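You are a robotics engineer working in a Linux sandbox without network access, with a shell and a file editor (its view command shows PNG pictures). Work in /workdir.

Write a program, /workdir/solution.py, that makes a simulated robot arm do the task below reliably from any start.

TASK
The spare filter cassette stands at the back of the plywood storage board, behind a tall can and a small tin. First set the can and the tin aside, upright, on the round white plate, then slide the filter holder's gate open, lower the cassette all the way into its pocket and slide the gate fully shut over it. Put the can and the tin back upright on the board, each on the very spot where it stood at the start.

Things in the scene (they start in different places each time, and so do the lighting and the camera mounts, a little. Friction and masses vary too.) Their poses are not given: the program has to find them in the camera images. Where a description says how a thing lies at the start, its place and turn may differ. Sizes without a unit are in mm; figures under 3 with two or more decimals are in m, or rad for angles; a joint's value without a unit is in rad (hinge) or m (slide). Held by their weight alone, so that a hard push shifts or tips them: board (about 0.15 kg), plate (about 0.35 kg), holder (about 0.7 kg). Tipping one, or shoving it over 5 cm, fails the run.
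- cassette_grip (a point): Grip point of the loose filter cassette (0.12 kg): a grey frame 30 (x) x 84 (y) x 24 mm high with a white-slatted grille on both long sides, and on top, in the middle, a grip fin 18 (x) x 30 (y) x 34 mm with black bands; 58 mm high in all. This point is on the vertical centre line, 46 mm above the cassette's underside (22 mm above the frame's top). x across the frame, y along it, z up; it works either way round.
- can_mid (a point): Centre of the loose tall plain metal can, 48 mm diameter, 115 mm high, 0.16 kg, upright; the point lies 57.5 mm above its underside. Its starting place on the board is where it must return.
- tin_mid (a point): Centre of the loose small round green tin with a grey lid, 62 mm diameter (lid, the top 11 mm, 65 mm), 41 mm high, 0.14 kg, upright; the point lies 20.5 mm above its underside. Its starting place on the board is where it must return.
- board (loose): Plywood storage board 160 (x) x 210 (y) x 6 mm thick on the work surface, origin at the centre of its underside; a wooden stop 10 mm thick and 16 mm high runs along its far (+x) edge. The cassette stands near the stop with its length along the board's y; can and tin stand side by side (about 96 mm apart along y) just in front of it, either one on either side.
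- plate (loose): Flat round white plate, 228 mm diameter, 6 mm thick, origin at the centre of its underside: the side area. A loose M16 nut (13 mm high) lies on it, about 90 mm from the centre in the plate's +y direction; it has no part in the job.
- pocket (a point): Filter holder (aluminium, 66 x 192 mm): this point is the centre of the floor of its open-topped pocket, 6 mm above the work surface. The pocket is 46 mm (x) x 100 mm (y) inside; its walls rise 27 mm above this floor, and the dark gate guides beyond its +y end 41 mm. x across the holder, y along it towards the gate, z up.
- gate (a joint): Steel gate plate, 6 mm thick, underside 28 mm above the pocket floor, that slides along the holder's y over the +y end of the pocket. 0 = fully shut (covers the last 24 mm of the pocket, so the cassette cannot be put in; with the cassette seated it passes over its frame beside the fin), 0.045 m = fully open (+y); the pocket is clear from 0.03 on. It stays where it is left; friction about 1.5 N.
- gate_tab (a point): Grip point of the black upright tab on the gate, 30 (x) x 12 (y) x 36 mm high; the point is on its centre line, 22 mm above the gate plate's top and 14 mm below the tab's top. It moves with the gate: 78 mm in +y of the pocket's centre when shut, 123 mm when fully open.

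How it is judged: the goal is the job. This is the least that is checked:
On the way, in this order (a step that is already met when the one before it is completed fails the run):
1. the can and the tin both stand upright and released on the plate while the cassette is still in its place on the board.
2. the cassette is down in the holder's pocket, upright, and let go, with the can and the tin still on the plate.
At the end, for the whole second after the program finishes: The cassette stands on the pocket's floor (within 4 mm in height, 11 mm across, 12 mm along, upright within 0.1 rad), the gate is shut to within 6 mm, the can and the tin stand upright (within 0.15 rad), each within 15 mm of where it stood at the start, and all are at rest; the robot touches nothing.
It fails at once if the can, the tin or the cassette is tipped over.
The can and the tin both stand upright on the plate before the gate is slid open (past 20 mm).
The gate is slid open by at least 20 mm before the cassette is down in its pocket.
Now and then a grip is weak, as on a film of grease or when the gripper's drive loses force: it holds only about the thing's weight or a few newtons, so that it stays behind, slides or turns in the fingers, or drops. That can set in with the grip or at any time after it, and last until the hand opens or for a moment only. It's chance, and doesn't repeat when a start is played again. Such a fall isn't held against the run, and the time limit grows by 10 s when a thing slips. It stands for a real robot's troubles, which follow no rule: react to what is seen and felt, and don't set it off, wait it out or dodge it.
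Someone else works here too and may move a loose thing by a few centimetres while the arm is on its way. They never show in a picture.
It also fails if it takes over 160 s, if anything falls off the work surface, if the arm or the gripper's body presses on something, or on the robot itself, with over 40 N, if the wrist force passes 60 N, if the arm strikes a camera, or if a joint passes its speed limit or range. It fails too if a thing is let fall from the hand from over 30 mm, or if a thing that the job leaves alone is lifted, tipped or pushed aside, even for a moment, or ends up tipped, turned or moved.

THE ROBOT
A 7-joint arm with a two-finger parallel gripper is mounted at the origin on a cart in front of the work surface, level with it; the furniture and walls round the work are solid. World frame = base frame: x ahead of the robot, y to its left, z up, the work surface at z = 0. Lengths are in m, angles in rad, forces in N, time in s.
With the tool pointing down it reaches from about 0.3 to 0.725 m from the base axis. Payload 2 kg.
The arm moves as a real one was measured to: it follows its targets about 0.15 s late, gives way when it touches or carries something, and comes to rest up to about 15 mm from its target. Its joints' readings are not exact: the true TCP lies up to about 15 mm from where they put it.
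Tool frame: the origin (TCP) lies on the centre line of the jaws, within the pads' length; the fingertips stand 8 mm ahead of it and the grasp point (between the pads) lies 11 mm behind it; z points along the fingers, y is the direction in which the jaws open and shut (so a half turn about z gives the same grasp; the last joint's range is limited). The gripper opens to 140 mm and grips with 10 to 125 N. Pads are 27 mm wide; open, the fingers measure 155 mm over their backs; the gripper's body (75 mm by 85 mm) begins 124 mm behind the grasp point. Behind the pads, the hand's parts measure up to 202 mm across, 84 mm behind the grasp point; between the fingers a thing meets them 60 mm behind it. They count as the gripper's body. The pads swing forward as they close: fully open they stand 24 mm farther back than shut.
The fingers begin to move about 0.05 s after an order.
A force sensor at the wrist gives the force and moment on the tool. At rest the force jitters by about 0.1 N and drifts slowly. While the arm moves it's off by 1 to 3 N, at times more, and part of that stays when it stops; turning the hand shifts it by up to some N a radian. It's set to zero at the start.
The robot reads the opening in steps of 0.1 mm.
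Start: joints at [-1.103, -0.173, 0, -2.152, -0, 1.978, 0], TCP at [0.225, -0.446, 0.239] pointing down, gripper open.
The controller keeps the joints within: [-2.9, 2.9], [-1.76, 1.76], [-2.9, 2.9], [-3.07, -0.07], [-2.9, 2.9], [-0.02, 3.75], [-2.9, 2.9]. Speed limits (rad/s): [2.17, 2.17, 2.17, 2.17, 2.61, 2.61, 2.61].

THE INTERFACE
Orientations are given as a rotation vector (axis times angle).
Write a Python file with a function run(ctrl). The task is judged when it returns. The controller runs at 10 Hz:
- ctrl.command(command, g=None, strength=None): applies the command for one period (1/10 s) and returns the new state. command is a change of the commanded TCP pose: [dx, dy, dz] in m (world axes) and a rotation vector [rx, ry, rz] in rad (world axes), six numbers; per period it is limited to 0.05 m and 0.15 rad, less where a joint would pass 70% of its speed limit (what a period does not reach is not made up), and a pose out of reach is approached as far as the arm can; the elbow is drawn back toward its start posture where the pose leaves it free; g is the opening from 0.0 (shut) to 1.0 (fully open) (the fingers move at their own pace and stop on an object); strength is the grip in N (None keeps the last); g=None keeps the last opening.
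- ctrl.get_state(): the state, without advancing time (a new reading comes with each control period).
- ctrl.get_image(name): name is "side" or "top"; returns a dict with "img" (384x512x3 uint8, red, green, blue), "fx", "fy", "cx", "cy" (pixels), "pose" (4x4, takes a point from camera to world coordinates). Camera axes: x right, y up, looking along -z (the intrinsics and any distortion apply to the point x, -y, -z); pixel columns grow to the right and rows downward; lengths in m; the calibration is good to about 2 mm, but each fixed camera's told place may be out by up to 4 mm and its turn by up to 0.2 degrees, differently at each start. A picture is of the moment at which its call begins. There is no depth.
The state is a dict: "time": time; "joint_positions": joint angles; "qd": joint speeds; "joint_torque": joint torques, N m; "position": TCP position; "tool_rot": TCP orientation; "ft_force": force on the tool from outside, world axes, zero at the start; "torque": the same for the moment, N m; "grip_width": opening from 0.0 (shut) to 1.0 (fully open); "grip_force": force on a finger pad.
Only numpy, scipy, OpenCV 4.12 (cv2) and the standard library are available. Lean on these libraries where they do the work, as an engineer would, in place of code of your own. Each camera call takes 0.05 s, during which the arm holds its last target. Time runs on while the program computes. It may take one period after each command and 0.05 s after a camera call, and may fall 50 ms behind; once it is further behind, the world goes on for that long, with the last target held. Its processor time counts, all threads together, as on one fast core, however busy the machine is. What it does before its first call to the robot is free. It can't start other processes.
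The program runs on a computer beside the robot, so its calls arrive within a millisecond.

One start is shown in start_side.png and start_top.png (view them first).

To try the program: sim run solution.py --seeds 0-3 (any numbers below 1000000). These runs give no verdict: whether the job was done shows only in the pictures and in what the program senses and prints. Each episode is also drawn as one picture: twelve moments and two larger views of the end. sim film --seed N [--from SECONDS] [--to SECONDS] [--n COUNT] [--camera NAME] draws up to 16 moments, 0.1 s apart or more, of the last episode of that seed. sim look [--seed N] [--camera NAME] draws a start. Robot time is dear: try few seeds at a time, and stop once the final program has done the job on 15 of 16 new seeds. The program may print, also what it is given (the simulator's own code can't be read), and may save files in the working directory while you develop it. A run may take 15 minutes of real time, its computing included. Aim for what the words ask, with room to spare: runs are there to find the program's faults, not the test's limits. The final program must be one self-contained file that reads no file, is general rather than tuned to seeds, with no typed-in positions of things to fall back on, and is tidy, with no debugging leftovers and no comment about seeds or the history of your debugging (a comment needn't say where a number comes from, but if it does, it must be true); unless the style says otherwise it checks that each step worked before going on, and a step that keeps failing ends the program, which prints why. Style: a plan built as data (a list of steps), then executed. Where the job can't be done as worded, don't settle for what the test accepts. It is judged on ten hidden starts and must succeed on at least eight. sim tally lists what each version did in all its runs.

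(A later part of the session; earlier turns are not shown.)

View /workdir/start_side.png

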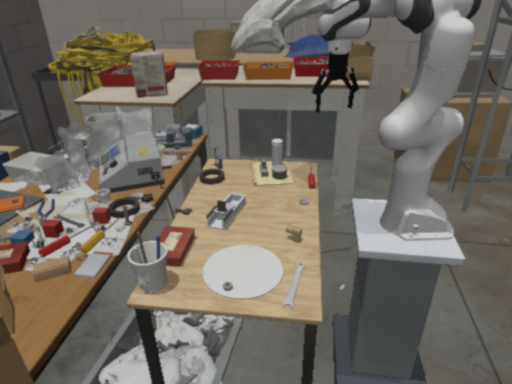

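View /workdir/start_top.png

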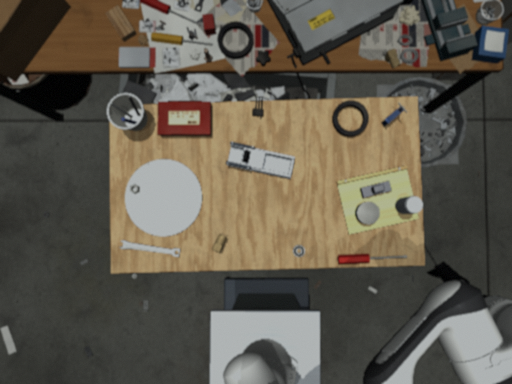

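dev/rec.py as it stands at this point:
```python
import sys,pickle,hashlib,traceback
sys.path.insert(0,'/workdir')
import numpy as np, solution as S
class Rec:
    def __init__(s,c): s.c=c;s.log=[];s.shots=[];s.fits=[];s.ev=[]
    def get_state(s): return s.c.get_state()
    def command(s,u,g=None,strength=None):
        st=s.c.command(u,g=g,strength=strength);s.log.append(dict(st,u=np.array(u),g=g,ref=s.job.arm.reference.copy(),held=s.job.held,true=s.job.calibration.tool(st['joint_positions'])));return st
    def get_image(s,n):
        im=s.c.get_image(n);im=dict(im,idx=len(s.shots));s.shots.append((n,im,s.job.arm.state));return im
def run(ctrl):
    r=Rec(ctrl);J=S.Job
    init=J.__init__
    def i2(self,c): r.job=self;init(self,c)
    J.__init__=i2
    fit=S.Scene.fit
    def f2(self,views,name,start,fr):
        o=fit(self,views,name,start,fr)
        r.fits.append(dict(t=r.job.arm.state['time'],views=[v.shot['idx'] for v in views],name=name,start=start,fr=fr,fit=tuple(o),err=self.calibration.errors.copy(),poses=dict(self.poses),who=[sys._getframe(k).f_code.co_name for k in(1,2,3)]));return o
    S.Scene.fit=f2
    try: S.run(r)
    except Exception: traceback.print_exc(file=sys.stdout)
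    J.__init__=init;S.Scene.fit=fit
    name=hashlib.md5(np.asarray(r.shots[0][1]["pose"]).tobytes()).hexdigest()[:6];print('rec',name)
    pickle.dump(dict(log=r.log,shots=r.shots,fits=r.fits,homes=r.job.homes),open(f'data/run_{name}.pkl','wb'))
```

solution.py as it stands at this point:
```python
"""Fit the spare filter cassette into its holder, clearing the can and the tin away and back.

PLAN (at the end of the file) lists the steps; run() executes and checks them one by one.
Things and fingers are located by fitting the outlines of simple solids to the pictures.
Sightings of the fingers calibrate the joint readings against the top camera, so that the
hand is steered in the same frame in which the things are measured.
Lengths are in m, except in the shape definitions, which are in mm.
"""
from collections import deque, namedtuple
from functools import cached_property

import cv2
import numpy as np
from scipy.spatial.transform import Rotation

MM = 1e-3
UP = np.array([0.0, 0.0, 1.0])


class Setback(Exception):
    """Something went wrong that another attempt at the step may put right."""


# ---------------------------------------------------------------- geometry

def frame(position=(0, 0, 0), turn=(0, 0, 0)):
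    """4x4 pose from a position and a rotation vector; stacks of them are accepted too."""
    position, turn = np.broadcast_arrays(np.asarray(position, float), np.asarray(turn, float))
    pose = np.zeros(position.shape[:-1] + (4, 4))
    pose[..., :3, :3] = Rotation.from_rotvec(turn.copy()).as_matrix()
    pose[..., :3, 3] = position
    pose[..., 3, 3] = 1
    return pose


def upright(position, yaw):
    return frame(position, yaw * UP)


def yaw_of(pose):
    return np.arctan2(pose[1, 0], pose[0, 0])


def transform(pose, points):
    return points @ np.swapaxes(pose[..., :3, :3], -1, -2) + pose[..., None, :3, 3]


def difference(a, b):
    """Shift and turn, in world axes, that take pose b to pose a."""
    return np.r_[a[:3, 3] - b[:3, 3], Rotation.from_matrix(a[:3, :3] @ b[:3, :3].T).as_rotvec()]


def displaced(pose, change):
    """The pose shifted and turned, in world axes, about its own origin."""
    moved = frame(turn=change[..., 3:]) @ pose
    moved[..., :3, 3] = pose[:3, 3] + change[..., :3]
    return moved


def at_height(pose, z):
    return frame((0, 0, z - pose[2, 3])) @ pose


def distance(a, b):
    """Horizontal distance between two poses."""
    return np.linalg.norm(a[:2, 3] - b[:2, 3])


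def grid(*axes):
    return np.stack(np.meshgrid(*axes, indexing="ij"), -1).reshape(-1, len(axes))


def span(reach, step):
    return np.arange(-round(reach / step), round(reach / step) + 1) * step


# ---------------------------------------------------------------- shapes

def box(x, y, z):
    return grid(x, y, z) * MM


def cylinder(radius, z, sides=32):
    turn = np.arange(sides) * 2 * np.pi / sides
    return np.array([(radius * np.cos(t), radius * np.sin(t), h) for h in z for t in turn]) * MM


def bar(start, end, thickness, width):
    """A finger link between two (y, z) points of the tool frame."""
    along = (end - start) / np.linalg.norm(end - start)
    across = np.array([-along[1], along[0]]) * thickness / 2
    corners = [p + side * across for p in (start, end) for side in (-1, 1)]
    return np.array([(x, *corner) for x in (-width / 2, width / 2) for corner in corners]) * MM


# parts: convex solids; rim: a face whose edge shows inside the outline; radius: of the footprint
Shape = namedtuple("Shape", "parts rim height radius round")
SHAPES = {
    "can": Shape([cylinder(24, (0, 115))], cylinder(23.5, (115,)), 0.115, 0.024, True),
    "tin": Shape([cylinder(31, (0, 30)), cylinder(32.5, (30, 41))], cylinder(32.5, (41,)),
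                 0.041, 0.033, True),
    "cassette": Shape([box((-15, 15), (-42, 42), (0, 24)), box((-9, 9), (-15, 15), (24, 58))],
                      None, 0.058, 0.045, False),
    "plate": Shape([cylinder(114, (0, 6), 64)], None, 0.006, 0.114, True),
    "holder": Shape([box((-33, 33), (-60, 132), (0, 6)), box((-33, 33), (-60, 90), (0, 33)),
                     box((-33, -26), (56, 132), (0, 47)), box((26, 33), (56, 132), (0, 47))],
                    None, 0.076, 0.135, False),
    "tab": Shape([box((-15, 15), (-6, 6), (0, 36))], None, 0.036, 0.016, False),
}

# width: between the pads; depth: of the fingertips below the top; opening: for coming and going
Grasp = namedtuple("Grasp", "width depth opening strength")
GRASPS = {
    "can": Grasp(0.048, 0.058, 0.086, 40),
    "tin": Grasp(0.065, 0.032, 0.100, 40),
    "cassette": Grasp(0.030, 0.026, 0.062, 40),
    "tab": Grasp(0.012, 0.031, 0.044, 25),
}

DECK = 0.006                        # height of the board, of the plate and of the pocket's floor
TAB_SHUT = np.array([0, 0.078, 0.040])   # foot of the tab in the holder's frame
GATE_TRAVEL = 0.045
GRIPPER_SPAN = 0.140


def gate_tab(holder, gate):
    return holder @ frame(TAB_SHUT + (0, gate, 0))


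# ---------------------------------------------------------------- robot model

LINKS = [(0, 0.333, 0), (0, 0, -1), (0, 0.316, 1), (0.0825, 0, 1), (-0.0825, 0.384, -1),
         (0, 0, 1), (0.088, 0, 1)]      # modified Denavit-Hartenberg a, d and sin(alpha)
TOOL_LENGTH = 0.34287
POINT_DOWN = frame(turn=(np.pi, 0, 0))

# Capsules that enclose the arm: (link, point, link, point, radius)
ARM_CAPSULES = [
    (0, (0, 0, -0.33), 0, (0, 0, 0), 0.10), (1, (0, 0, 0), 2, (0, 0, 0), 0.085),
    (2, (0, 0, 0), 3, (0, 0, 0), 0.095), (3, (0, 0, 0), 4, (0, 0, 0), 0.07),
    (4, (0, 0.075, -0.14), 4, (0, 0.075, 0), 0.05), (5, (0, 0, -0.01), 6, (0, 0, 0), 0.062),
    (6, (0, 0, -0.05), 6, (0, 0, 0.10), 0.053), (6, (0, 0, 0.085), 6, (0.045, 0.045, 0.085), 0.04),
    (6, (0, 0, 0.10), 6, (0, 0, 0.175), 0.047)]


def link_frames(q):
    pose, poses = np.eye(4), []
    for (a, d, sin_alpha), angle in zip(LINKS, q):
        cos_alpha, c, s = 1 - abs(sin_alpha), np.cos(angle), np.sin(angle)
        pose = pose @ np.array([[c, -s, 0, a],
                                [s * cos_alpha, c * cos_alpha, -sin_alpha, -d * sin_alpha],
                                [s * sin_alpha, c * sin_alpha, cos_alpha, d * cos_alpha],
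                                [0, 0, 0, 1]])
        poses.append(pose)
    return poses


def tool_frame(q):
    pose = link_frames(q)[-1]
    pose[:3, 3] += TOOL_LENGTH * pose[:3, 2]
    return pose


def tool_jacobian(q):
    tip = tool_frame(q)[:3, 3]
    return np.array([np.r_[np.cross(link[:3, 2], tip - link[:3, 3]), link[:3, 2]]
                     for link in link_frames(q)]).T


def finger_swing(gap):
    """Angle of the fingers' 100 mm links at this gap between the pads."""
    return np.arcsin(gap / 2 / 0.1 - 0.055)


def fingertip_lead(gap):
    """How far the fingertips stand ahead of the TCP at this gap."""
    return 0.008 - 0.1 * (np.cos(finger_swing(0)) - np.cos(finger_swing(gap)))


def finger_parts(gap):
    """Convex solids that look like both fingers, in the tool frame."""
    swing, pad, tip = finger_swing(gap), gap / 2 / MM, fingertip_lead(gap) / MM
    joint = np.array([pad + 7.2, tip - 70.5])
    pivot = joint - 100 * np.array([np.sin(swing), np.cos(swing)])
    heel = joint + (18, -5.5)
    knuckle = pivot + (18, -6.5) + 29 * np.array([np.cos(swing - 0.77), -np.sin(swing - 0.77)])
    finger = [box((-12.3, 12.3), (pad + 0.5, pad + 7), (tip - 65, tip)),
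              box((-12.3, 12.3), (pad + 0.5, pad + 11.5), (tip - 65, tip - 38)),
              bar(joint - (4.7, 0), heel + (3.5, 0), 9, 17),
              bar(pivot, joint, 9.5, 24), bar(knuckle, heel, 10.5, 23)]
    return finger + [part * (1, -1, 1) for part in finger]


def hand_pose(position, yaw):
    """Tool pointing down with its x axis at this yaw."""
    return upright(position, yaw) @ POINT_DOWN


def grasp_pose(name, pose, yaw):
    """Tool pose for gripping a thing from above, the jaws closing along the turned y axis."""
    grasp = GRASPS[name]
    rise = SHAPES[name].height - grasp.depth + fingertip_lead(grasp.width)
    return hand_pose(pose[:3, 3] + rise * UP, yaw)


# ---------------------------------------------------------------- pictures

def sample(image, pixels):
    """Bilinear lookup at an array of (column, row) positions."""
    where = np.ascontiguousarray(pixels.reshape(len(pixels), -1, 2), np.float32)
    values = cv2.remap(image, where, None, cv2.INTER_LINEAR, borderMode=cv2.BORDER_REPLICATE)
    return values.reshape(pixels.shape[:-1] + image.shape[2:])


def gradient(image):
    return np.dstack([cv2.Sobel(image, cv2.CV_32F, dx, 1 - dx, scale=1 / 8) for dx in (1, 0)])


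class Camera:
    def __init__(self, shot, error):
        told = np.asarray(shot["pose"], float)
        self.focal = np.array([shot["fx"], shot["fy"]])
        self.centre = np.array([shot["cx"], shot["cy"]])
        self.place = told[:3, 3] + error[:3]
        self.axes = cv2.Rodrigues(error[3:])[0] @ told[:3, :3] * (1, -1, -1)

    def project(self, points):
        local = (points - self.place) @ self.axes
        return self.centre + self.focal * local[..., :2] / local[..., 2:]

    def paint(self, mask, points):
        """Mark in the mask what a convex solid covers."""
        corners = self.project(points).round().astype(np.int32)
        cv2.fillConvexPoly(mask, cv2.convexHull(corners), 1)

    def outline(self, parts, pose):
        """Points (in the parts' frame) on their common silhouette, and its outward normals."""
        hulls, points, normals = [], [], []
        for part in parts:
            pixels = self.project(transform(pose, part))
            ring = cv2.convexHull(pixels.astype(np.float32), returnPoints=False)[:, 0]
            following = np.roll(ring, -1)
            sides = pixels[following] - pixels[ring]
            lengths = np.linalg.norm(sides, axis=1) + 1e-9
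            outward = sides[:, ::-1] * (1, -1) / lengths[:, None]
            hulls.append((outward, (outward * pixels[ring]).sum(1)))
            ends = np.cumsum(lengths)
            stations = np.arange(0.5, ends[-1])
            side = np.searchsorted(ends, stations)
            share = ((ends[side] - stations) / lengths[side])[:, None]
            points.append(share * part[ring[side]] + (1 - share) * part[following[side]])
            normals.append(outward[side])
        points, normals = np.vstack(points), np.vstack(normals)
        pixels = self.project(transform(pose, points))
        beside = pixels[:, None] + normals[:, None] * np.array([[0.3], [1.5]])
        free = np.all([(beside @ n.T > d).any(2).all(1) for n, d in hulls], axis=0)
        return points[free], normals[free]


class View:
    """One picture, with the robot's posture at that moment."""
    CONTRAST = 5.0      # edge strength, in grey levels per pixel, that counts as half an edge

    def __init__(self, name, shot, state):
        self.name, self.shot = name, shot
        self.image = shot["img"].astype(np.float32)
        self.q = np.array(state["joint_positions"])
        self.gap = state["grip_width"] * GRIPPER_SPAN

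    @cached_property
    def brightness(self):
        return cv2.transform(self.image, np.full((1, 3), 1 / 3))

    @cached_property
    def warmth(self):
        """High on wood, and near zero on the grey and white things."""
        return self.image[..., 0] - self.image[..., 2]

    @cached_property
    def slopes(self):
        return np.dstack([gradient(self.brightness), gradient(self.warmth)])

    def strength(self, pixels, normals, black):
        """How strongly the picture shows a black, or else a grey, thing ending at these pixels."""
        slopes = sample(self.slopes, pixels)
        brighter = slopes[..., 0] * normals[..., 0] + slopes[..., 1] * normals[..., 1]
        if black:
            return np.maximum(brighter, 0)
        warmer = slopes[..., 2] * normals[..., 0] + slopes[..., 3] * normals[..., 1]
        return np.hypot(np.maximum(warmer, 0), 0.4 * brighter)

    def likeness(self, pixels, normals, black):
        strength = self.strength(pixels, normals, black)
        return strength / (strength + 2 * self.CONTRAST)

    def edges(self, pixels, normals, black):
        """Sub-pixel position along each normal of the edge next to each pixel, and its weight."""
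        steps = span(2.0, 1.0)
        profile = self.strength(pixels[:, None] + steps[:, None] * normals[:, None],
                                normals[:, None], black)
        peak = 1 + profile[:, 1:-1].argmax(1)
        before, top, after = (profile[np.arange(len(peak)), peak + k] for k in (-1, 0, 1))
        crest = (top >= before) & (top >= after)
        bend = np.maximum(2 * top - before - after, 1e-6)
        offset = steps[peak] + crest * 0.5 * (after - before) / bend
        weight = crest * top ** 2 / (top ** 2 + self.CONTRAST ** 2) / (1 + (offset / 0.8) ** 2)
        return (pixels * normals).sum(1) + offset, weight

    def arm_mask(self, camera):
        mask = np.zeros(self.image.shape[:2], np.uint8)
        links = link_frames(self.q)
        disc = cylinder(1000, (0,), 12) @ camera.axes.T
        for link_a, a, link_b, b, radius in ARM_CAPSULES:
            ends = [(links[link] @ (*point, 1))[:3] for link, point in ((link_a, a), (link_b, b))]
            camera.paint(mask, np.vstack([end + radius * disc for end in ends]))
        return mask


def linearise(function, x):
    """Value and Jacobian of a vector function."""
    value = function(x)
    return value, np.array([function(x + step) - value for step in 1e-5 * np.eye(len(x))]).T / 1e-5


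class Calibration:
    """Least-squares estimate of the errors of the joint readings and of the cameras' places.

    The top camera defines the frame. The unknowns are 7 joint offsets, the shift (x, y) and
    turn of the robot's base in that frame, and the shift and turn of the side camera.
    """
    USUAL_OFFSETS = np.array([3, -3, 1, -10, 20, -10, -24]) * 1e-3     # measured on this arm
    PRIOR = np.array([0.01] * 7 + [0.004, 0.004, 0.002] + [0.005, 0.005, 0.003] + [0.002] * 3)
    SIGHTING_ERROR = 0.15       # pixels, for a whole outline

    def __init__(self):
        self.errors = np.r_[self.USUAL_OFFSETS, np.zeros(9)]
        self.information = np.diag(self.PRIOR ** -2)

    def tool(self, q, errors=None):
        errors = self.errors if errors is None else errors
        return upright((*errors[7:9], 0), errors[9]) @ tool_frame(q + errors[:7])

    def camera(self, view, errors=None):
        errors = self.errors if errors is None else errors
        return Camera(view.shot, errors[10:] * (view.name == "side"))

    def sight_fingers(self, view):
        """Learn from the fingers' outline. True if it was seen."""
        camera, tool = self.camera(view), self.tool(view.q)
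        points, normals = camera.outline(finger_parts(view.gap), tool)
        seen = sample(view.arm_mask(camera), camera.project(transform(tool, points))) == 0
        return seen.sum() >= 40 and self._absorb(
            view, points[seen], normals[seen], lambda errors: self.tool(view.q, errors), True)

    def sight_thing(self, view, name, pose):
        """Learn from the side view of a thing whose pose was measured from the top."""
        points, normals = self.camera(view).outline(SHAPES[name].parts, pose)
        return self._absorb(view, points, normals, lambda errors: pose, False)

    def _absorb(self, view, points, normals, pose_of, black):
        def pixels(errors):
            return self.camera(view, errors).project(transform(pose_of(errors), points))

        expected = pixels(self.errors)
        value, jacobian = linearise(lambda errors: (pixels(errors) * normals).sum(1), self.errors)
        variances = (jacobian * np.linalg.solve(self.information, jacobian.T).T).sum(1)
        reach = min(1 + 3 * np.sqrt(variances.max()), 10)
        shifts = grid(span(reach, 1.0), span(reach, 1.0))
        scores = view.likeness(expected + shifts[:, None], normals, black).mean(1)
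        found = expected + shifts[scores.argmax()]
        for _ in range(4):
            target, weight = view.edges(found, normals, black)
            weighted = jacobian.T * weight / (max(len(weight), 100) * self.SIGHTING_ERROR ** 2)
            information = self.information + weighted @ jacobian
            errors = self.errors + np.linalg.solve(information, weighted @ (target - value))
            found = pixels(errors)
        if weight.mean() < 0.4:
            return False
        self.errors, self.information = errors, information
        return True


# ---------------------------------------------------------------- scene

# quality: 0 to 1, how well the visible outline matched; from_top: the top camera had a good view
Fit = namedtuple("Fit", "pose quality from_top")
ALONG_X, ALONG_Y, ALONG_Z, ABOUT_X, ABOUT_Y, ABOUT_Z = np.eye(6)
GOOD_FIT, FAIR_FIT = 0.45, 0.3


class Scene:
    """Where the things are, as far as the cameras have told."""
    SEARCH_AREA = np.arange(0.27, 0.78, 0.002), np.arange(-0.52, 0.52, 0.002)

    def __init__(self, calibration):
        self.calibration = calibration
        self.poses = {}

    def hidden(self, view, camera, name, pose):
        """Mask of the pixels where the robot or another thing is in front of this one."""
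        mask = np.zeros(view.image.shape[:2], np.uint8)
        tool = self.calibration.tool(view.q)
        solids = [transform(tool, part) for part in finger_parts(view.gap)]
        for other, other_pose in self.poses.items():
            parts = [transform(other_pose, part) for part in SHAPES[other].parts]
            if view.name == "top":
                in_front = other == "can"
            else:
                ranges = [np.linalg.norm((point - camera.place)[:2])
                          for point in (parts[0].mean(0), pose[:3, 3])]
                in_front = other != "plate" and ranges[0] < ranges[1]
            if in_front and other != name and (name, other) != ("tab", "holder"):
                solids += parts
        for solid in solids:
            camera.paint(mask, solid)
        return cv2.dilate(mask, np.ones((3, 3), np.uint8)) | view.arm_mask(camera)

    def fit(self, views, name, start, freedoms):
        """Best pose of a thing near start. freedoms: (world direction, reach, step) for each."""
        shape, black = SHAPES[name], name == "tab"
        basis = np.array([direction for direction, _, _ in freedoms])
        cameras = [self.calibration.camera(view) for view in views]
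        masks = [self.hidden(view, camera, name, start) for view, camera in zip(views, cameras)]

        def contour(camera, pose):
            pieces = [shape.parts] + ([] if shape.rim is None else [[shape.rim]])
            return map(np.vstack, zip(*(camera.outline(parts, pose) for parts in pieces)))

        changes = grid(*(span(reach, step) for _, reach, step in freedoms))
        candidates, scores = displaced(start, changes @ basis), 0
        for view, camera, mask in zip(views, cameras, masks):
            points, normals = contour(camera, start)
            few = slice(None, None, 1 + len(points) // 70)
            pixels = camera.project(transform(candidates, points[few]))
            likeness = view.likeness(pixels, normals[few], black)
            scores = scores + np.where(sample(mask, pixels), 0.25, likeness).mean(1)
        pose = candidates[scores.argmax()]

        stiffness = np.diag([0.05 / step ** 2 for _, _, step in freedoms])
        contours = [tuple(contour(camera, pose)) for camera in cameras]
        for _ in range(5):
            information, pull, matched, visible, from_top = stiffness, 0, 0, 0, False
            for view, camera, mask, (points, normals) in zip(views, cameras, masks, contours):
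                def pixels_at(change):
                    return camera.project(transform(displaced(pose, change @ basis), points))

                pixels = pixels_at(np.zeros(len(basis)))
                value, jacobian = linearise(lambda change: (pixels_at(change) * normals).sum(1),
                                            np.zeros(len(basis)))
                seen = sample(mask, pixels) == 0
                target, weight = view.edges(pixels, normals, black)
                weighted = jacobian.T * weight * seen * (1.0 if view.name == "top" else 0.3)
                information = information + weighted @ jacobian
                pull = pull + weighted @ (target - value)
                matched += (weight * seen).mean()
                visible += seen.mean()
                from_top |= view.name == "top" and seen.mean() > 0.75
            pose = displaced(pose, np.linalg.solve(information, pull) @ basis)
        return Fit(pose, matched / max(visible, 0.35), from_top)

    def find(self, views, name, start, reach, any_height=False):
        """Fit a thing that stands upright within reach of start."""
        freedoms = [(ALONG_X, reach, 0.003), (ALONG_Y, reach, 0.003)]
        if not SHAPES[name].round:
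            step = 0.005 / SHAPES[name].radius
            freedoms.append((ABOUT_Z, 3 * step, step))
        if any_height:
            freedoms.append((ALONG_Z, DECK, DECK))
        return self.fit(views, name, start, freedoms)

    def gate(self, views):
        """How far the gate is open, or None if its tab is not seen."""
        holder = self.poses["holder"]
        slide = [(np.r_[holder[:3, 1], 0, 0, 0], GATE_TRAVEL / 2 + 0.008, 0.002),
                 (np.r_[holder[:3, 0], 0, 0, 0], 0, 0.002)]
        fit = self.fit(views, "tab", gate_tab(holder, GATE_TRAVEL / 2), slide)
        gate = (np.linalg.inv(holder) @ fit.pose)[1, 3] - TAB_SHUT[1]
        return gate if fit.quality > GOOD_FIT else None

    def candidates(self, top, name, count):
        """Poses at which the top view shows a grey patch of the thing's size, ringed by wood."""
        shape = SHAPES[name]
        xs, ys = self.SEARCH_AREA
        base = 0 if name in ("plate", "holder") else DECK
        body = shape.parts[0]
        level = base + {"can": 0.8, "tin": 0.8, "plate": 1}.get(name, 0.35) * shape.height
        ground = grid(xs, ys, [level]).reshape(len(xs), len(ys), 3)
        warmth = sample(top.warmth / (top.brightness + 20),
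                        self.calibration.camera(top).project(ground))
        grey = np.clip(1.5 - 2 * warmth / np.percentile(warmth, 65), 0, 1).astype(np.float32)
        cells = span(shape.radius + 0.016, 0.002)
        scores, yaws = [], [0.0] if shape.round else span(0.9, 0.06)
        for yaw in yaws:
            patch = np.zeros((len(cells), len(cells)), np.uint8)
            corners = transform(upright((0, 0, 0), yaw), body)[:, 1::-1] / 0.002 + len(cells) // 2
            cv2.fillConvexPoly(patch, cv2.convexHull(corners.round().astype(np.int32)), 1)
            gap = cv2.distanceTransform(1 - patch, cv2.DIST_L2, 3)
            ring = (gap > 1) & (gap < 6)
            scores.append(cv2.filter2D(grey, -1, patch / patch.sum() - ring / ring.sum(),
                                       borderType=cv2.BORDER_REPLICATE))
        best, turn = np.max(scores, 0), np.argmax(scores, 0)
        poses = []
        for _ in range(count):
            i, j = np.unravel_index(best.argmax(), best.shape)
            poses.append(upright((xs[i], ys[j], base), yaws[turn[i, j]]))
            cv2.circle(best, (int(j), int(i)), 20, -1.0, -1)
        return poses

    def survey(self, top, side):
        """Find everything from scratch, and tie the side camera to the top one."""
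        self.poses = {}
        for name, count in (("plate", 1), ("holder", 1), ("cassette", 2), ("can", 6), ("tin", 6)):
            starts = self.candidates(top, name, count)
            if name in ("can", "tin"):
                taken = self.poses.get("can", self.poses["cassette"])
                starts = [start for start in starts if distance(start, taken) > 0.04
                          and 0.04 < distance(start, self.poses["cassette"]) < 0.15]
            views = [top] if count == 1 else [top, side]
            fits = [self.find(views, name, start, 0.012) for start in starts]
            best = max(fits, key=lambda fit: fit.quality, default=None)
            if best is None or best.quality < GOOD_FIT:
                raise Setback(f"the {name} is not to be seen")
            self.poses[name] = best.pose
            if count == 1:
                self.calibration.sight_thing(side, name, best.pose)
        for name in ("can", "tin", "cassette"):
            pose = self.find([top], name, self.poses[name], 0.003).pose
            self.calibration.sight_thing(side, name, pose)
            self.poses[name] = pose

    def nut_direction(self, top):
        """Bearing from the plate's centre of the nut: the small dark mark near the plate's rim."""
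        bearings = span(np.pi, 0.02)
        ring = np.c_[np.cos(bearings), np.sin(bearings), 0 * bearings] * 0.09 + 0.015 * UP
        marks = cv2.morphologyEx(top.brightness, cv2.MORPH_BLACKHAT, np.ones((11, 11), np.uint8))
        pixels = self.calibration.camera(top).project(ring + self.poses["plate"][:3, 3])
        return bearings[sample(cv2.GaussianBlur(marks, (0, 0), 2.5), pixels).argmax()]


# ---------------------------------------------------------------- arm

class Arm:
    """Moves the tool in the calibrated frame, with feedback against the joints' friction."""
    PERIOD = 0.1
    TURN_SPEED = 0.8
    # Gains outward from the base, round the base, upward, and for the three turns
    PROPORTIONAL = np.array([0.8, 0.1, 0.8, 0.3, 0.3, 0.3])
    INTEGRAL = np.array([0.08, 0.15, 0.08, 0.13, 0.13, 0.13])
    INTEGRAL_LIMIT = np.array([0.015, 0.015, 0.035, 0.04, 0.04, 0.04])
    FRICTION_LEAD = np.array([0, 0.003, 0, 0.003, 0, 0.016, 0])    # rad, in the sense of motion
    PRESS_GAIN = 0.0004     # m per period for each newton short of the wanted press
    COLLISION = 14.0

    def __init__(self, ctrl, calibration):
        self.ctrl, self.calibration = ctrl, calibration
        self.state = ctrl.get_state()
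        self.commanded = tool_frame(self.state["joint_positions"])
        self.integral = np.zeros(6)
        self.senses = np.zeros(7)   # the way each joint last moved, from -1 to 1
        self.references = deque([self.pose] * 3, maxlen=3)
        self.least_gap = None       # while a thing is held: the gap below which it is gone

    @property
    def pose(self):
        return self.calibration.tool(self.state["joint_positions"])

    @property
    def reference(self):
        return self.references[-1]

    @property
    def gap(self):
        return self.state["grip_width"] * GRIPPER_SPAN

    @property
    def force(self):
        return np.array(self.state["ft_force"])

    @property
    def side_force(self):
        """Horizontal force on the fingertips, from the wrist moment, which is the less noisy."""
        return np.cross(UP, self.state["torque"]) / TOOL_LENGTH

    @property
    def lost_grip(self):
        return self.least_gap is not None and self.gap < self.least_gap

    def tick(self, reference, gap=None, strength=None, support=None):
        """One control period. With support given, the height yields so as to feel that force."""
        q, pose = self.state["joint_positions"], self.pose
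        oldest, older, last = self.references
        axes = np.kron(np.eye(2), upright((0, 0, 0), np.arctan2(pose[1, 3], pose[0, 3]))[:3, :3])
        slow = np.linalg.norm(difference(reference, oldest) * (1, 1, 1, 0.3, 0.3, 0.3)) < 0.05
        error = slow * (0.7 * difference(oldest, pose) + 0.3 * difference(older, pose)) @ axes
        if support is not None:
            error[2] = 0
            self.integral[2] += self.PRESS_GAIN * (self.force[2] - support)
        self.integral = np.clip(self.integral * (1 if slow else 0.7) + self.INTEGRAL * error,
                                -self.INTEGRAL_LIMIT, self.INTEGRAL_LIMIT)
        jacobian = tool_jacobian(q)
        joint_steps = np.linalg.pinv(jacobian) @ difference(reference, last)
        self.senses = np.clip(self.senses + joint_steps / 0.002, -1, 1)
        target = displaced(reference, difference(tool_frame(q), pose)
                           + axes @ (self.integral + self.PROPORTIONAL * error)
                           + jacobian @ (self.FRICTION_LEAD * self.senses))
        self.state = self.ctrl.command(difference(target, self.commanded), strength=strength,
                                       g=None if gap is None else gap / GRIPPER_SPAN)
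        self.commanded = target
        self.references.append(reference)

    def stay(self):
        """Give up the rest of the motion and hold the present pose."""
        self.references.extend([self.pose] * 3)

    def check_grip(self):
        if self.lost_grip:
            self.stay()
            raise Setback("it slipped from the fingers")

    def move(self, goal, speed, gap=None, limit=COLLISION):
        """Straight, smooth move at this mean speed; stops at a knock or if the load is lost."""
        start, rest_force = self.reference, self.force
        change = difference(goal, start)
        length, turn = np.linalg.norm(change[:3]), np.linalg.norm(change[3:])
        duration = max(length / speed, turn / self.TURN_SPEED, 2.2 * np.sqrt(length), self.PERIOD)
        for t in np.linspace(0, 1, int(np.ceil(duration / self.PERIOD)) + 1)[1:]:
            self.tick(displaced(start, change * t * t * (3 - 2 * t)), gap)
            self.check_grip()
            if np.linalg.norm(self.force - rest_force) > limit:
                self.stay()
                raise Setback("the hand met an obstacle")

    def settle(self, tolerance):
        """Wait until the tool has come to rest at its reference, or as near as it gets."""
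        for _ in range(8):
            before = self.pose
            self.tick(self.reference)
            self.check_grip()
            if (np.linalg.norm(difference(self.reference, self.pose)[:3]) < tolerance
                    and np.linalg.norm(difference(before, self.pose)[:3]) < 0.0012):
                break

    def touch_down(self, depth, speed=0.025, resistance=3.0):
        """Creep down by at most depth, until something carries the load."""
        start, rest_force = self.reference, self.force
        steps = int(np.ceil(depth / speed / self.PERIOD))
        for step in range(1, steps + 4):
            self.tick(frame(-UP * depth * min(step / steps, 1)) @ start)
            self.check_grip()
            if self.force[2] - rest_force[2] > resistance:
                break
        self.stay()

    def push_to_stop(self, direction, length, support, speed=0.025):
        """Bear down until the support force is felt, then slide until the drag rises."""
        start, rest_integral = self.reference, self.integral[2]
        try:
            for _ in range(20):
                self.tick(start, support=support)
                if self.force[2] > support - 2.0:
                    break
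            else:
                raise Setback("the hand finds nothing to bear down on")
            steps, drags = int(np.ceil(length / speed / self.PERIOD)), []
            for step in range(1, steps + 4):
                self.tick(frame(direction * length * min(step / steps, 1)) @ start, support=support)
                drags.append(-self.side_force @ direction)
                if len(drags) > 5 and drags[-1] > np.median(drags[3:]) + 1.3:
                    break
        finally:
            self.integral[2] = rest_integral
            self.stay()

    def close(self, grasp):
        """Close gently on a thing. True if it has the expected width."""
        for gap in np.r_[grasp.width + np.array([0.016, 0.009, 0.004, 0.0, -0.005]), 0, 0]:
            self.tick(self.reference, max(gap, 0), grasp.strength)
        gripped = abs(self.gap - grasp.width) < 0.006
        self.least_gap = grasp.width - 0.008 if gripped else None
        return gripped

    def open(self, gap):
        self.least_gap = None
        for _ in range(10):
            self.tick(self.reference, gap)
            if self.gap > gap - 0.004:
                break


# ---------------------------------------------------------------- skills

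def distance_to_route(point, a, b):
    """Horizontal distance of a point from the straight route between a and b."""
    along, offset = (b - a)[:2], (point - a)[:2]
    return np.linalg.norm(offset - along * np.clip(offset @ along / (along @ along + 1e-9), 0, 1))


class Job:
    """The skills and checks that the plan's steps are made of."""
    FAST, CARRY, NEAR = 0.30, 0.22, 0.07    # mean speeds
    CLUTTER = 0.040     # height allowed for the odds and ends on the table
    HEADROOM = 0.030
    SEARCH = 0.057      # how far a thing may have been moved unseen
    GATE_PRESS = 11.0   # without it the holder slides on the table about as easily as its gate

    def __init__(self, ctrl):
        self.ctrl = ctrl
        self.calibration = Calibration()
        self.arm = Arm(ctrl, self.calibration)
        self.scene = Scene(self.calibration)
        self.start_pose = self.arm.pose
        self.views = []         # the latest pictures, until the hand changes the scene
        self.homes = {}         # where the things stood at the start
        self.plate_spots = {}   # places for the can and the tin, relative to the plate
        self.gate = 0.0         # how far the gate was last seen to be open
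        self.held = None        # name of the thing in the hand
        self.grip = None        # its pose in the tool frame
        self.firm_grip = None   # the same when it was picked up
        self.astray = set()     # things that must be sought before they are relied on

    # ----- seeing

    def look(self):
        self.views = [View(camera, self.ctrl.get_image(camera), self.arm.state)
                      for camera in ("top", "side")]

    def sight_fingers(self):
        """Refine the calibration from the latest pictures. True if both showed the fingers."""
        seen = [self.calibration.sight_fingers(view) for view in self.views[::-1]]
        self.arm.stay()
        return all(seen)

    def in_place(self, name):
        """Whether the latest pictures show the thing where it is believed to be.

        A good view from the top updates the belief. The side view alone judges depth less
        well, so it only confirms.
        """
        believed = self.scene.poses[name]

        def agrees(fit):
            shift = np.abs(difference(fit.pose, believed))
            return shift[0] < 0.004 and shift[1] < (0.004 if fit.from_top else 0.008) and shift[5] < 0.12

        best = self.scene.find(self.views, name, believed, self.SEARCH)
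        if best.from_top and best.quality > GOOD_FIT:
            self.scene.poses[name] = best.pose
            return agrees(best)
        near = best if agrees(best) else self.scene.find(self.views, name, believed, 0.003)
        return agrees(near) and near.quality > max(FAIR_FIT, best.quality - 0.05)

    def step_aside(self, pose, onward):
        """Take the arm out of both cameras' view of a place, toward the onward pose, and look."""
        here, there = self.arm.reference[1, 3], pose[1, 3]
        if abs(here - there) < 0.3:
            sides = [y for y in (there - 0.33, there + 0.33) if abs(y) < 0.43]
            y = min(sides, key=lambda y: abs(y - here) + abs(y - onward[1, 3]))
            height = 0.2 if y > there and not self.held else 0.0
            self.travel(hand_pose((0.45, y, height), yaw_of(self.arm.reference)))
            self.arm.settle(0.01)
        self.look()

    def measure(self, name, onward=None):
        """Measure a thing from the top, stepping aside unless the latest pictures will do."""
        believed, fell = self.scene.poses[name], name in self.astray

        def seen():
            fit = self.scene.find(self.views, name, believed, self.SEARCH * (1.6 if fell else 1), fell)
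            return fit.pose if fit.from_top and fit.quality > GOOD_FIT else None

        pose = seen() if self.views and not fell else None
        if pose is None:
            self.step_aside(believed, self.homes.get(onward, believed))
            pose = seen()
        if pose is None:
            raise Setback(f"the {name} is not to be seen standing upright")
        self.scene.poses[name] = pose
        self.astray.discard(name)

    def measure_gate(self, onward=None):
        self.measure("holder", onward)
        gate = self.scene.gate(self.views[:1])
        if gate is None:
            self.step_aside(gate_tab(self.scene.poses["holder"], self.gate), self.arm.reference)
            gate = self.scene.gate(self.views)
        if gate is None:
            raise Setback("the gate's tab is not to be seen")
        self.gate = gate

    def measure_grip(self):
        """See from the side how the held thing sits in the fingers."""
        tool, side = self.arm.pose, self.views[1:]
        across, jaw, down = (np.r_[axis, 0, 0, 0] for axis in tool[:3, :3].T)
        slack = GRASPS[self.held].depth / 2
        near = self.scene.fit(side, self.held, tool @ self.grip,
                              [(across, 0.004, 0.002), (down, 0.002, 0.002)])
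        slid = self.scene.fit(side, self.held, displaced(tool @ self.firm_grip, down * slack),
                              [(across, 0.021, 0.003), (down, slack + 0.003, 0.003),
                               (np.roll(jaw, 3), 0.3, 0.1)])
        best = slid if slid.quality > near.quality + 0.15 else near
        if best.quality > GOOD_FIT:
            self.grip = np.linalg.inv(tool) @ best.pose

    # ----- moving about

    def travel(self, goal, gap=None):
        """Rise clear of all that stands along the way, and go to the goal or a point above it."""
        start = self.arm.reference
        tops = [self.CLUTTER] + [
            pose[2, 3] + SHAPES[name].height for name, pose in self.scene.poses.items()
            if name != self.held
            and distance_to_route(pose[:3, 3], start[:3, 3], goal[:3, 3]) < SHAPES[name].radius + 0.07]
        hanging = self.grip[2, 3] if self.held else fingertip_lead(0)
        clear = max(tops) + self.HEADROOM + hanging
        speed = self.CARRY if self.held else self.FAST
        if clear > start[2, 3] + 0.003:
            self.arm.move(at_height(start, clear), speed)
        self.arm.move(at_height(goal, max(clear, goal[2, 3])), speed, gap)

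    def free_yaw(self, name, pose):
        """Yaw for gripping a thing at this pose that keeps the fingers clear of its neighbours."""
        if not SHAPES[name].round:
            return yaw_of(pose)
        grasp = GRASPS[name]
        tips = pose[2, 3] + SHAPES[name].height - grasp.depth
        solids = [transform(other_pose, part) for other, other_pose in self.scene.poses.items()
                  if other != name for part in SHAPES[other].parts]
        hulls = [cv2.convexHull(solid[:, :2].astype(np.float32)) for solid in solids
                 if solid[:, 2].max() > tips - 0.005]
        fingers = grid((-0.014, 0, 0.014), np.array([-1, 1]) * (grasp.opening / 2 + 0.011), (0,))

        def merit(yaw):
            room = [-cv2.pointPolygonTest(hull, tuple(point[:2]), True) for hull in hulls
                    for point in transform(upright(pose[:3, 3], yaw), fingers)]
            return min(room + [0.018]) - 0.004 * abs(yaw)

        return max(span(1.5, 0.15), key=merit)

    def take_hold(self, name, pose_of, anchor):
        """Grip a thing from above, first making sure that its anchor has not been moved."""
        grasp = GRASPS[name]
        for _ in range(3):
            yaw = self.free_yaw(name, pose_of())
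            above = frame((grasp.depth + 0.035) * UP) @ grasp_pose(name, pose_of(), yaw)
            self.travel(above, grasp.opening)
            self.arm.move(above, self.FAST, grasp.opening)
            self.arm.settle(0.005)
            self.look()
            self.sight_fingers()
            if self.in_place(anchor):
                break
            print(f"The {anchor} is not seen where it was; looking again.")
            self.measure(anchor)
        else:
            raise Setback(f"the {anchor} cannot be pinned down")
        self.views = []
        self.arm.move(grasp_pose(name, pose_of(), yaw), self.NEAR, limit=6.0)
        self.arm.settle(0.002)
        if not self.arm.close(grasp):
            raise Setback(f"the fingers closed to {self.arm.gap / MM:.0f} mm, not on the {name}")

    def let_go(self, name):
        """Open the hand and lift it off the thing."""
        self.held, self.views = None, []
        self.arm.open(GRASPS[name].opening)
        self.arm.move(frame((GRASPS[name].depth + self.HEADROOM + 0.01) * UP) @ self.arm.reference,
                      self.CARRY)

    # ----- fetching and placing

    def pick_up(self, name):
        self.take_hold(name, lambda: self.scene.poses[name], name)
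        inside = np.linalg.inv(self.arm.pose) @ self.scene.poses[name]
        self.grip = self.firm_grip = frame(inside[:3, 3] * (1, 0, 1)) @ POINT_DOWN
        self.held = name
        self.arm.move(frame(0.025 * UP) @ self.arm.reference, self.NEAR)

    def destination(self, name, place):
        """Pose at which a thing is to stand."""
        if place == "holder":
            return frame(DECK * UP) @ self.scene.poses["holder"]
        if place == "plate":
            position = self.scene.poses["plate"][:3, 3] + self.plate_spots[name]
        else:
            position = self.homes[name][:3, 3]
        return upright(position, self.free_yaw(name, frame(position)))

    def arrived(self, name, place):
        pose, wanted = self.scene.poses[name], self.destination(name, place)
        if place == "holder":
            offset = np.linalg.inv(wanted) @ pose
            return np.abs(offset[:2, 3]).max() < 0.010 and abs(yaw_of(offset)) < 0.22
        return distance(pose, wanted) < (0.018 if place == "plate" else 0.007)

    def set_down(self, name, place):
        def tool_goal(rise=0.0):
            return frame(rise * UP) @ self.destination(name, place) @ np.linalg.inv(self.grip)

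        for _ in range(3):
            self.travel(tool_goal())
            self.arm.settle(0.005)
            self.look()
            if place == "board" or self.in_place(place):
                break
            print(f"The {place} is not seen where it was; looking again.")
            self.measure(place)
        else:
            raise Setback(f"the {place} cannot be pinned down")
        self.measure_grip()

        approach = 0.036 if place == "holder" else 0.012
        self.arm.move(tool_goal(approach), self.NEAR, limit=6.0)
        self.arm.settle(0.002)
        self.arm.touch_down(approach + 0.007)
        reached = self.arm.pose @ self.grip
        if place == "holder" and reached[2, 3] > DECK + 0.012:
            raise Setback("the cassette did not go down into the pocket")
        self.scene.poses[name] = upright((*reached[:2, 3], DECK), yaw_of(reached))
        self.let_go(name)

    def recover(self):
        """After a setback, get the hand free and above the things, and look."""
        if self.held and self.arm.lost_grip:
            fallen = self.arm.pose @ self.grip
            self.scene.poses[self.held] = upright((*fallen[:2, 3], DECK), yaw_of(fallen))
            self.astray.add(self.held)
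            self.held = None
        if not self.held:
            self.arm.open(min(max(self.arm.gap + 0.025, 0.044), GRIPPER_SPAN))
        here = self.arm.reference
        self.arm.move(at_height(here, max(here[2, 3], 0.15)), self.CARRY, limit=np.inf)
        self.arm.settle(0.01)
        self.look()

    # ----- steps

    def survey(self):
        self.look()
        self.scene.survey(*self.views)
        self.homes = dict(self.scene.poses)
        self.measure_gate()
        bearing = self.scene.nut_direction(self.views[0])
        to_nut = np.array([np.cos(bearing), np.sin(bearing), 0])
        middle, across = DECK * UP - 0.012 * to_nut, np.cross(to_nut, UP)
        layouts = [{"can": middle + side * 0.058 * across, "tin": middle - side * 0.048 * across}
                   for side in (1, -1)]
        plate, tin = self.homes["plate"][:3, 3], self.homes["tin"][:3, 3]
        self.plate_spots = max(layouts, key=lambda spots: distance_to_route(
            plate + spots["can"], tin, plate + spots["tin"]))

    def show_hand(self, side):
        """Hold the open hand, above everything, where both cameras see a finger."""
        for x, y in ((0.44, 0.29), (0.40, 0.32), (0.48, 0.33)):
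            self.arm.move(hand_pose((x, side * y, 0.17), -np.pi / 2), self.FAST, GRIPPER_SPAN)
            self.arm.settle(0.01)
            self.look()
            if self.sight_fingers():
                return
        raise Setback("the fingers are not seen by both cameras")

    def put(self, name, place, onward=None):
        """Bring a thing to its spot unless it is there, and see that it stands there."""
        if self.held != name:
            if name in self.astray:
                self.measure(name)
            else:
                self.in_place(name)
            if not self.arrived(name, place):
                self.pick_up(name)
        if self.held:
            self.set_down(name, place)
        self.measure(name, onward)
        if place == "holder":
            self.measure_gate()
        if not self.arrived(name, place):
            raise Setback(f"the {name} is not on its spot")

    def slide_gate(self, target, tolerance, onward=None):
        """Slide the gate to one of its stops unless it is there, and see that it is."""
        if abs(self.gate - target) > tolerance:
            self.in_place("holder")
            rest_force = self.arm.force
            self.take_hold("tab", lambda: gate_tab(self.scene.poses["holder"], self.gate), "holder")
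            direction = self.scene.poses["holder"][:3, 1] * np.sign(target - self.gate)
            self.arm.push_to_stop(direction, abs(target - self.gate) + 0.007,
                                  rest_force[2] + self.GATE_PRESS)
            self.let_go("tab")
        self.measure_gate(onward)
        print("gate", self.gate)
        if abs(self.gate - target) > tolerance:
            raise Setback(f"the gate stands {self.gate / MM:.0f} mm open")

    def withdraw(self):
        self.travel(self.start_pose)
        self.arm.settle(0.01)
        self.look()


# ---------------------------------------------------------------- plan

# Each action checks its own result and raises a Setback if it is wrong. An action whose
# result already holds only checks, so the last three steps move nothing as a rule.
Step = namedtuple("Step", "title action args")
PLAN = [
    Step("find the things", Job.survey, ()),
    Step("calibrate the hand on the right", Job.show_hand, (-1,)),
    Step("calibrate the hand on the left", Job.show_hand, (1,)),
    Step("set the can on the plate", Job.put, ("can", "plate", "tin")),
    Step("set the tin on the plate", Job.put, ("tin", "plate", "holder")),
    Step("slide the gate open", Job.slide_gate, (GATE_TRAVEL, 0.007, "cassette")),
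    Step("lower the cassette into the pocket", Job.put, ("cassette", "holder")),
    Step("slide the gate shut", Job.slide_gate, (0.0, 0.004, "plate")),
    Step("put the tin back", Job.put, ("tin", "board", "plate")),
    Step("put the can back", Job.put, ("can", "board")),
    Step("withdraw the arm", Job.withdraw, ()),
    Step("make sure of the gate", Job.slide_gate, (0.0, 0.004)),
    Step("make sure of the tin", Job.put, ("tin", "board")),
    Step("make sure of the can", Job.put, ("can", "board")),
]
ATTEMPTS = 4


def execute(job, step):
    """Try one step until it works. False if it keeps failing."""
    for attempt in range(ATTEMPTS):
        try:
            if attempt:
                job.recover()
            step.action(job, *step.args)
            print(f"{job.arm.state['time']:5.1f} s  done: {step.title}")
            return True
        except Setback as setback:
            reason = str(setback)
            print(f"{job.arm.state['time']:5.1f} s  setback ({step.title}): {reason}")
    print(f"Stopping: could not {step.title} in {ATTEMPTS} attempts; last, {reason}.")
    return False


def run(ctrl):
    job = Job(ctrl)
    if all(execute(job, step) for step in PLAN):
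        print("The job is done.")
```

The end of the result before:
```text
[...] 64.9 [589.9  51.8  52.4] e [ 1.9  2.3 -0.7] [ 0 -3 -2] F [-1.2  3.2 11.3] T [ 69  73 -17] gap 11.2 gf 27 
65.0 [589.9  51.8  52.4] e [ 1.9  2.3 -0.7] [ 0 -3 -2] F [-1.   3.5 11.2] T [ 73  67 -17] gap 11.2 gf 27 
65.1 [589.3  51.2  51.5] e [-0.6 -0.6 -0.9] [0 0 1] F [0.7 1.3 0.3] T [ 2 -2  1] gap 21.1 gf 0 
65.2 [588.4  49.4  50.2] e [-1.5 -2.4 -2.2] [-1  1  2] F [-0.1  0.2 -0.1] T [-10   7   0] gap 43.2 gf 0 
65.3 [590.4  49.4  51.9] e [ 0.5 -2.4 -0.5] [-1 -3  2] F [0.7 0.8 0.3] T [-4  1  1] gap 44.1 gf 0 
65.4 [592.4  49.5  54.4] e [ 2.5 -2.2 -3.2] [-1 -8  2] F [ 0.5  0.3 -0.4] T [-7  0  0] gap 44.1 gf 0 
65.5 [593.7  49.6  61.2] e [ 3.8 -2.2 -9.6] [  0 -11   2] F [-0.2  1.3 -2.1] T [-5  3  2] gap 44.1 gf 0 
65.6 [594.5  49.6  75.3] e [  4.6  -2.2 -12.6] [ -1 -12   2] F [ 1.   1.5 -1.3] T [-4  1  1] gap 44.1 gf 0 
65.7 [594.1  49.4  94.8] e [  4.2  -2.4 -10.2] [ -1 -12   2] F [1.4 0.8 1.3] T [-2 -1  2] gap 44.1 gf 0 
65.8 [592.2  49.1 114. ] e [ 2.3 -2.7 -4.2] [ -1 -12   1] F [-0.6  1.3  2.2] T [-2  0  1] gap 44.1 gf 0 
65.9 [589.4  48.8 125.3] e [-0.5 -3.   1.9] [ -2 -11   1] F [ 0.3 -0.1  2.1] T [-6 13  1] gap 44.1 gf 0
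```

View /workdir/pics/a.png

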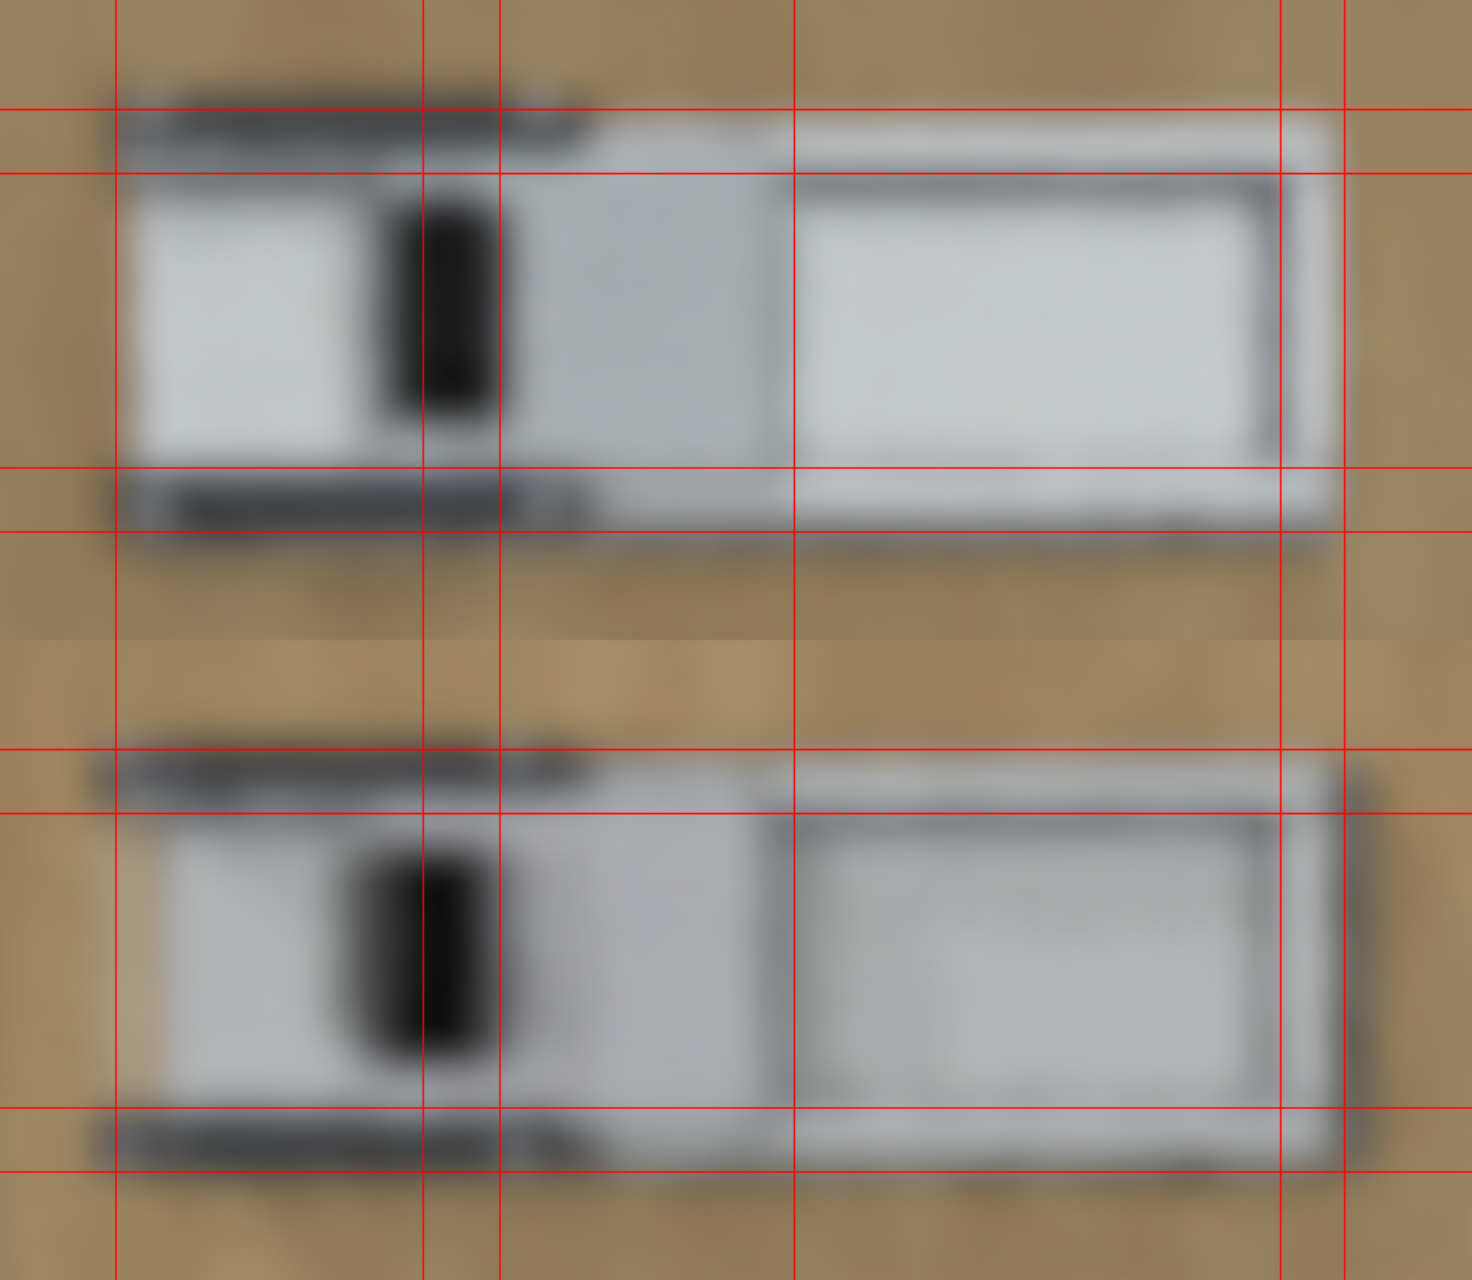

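```bash
cd /workdir; python3 - <<'E'
s=open('solution.py').read()
def rep(a,b):
    global s
    assert s.count(a)==1,(s.count(a),a); s=s.replace(a,b)
rep('''Shape([box((-33, 33), (-60, 132), (0, 6)), box((-33, 33), (-60, 90), (0, 33)),
                     box((-33, -26), (56, 132), (0, 47)), box((26, 33), (56, 132), (0, 47))]''','''Shape([box((-31, 31), (-58, 134), (0, 6)), box((-31, 31), (-58, 92), (0, 33)),
                     box((-33, -26), (60, 134), (0, 47)), box((26, 33), (60, 134), (0, 47))]''')
rep("[0.8, 0.1, 0.8, 0.3","[0.7, 0.1, 0.4, 0.3")
rep("[0.08, 0.15, 0.08, 0.13","[0.10, 0.15, 0.12, 0.13")
rep("len(drags) > 5 and drags[-1] > np.median(drags[3:]) + 1.3","len(drags) > 7 and drags[-1] > np.median(drags[-6:-1]) + 1.3")
open('solution.py','w').write(s)
E
time sim run dev/rec.py --seeds 2-5
```

```text
seed 2: ran (94.03 s, 6.33 s of it while the program computed)
  peaks (forces smoothed over 0.04 s; joint_speed as a share of its limit): {'wrist_N': 11.6, 'joint_speed': 0.62}; upsets: ['holder was moved 19 mm at 2.1 s']
  printed:
      0.0 s  done: find the things
      2.7 s  done: calibrate the hand on the right
      5.2 s  done: calibrate the hand on the left
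     17.7 s  done: set the can on the plate
     29.3 s  done: set the tin on the plate
    gate 0.047588499921774344
     37.9 s  done: slide the gate open
     50.4 s  setback (lower the cassette into the pocket): the cassette is not on its spot
    The cassette is not seen where it was; looking again.
    The cassette is not seen where it was; looking again.
    The cassette is not seen where it was; looking again.
     64.7 s  setback (lower the cassette into the pocket): the cassette cannot be pinned down
    The cassette is not seen where it was; looking again.
    The cassette is not seen where it was; looking again.
    The cassette is not seen where it was; looking again.
     79.0 s  setback (lower the cassette into the pocket): the cassette cannot be pinned down
    The cassette is not seen where it was; looking again.
    The cassette is not seen where it was; looking again.
    The cassette is not seen where it was; looking again.
     92.5 s  setback (lower the cassette into the pocket): the cassette cannot be pinned down
    Stopping: could not lower the cassette into the pocket in 4 attempts; last, the cassette cannot be pinned down.
    rec ffe44b
seed 3: ran (97.63 s, 3.43 s of it while the program computed)
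  peaks (forces smoothed over 0.04 s; joint_speed as a share of its limit): {'wrist_N': 14.6, 'joint_speed': 0.47}; upsets: ['holder was moved 25 mm at 3.6 s']
  printed:
      0.0 s  done: find the things
      2.7 s  done: calibrate the hand on the right
      5.2 s  done: calibrate the hand on the left
     19.1 s  done: set the can on the plate
     31.7 s  done: set the tin on the plate
    The holder is not seen where it was; looking again.
    gate 0.04531712830244508
     45.0 s  done: slide the gate open
     57.5 s  done: lower the cassette into the pocket
    gate -0.0001272307244998272
     67.7 s  done: slide the gate shut
     79.8 s  done: put the tin back
     93.5 s  done: put the can back
     96.0 s  done: withdraw the arm
    gate -0.00012089447326009417
     96.0 s  done: make sure of the gate
     96.0 s  done: make sure of the tin
     96.0 s  done: make sure of the can
    The job is done.
    rec beed2e
seed 4: ran (87.71 s, 3.01 s of it while the program computed)
  peaks (forces smoothed over 0.04 s; joint_speed as a share of its limit): {'wrist_N': 12.86, 'joint_speed': 0.57}
  printed:
      0.0 s  done: find the things
      2.8 s  done: calibrate the hand on the right
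      5.3 s  done: calibrate the hand on the left
     18.2 s  done: set the can on the plate
     29.5 s  done: set the tin on the plate
    gate 0.047201913000775544
     38.6 s  done: slide the gate open
     51.5 s  done: lower the cassette into the pocket
    gate 0.002319005351745909
     60.1 s  done: slide the gate shut
     71.7 s  done: put the tin back
     82.8 s  done: put the can back
     86.1 s  done: withdraw the arm
    gate 0.0022610469535501027
     86.1 s  done: make sure of the gate
     86.1 s  done: make sure of the tin
     86.1 s  done: make sure of the can
    The job is done.
    rec e8fa86
seed 5: ran (105.92 s, 3.52 s of it while the program computed)
  peaks (forces smoothed over 0.04 s; joint_speed as a share of its limit): {'wrist_N': 12.7, 'joint_speed': 0.72}
  printed:
      0.0 s  done: find the things
      3.0 s  done: calibrate the hand on the right
      5.5 s  done: calibrate the hand on the left
     18.6 s  done: set the can on the plate
     30.4 s  setback (set the tin on the plate): the tin is not to be seen standing upright
     30.9 s  done: set the tin on the plate
    gate 0.04498308280403936
     40.6 s  done: slide the gate open
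     54.2 s  setback (lower the cassette into the pocket): the cassette is not on its spot
     55.7 s  done: lower the cassette into the pocket
    gate -9.869171206226823e-05
     66.0 s  done: slide the gate shut
     77.8 s  done: put the tin back
     90.7 s  setback (put the can back): the can is not on its spot
    102.2 s  done: put the can back
    104.4 s  done: withdraw the arm
    gate -5.816128752071659e-05
    104.4 s  done: make sure of the gate
    104.4 s  done: make sure of the tin
    104.4 s  done: make sure of the can
    The job is done.
    rec 3d4ee8
seed 2 drawn, picture: /workdir/pics/film_26_2.png
seed 3 drawn, picture: /workdir/pics/film_26_3.png
seed 4 drawn, picture: /workdir/pics/film_26_4.png
seed 5 drawn, picture: /workdir/pics/film_26_5.png
4 run

real	5m33.154s
user	0m0.050s
sys	0m0.015s
```

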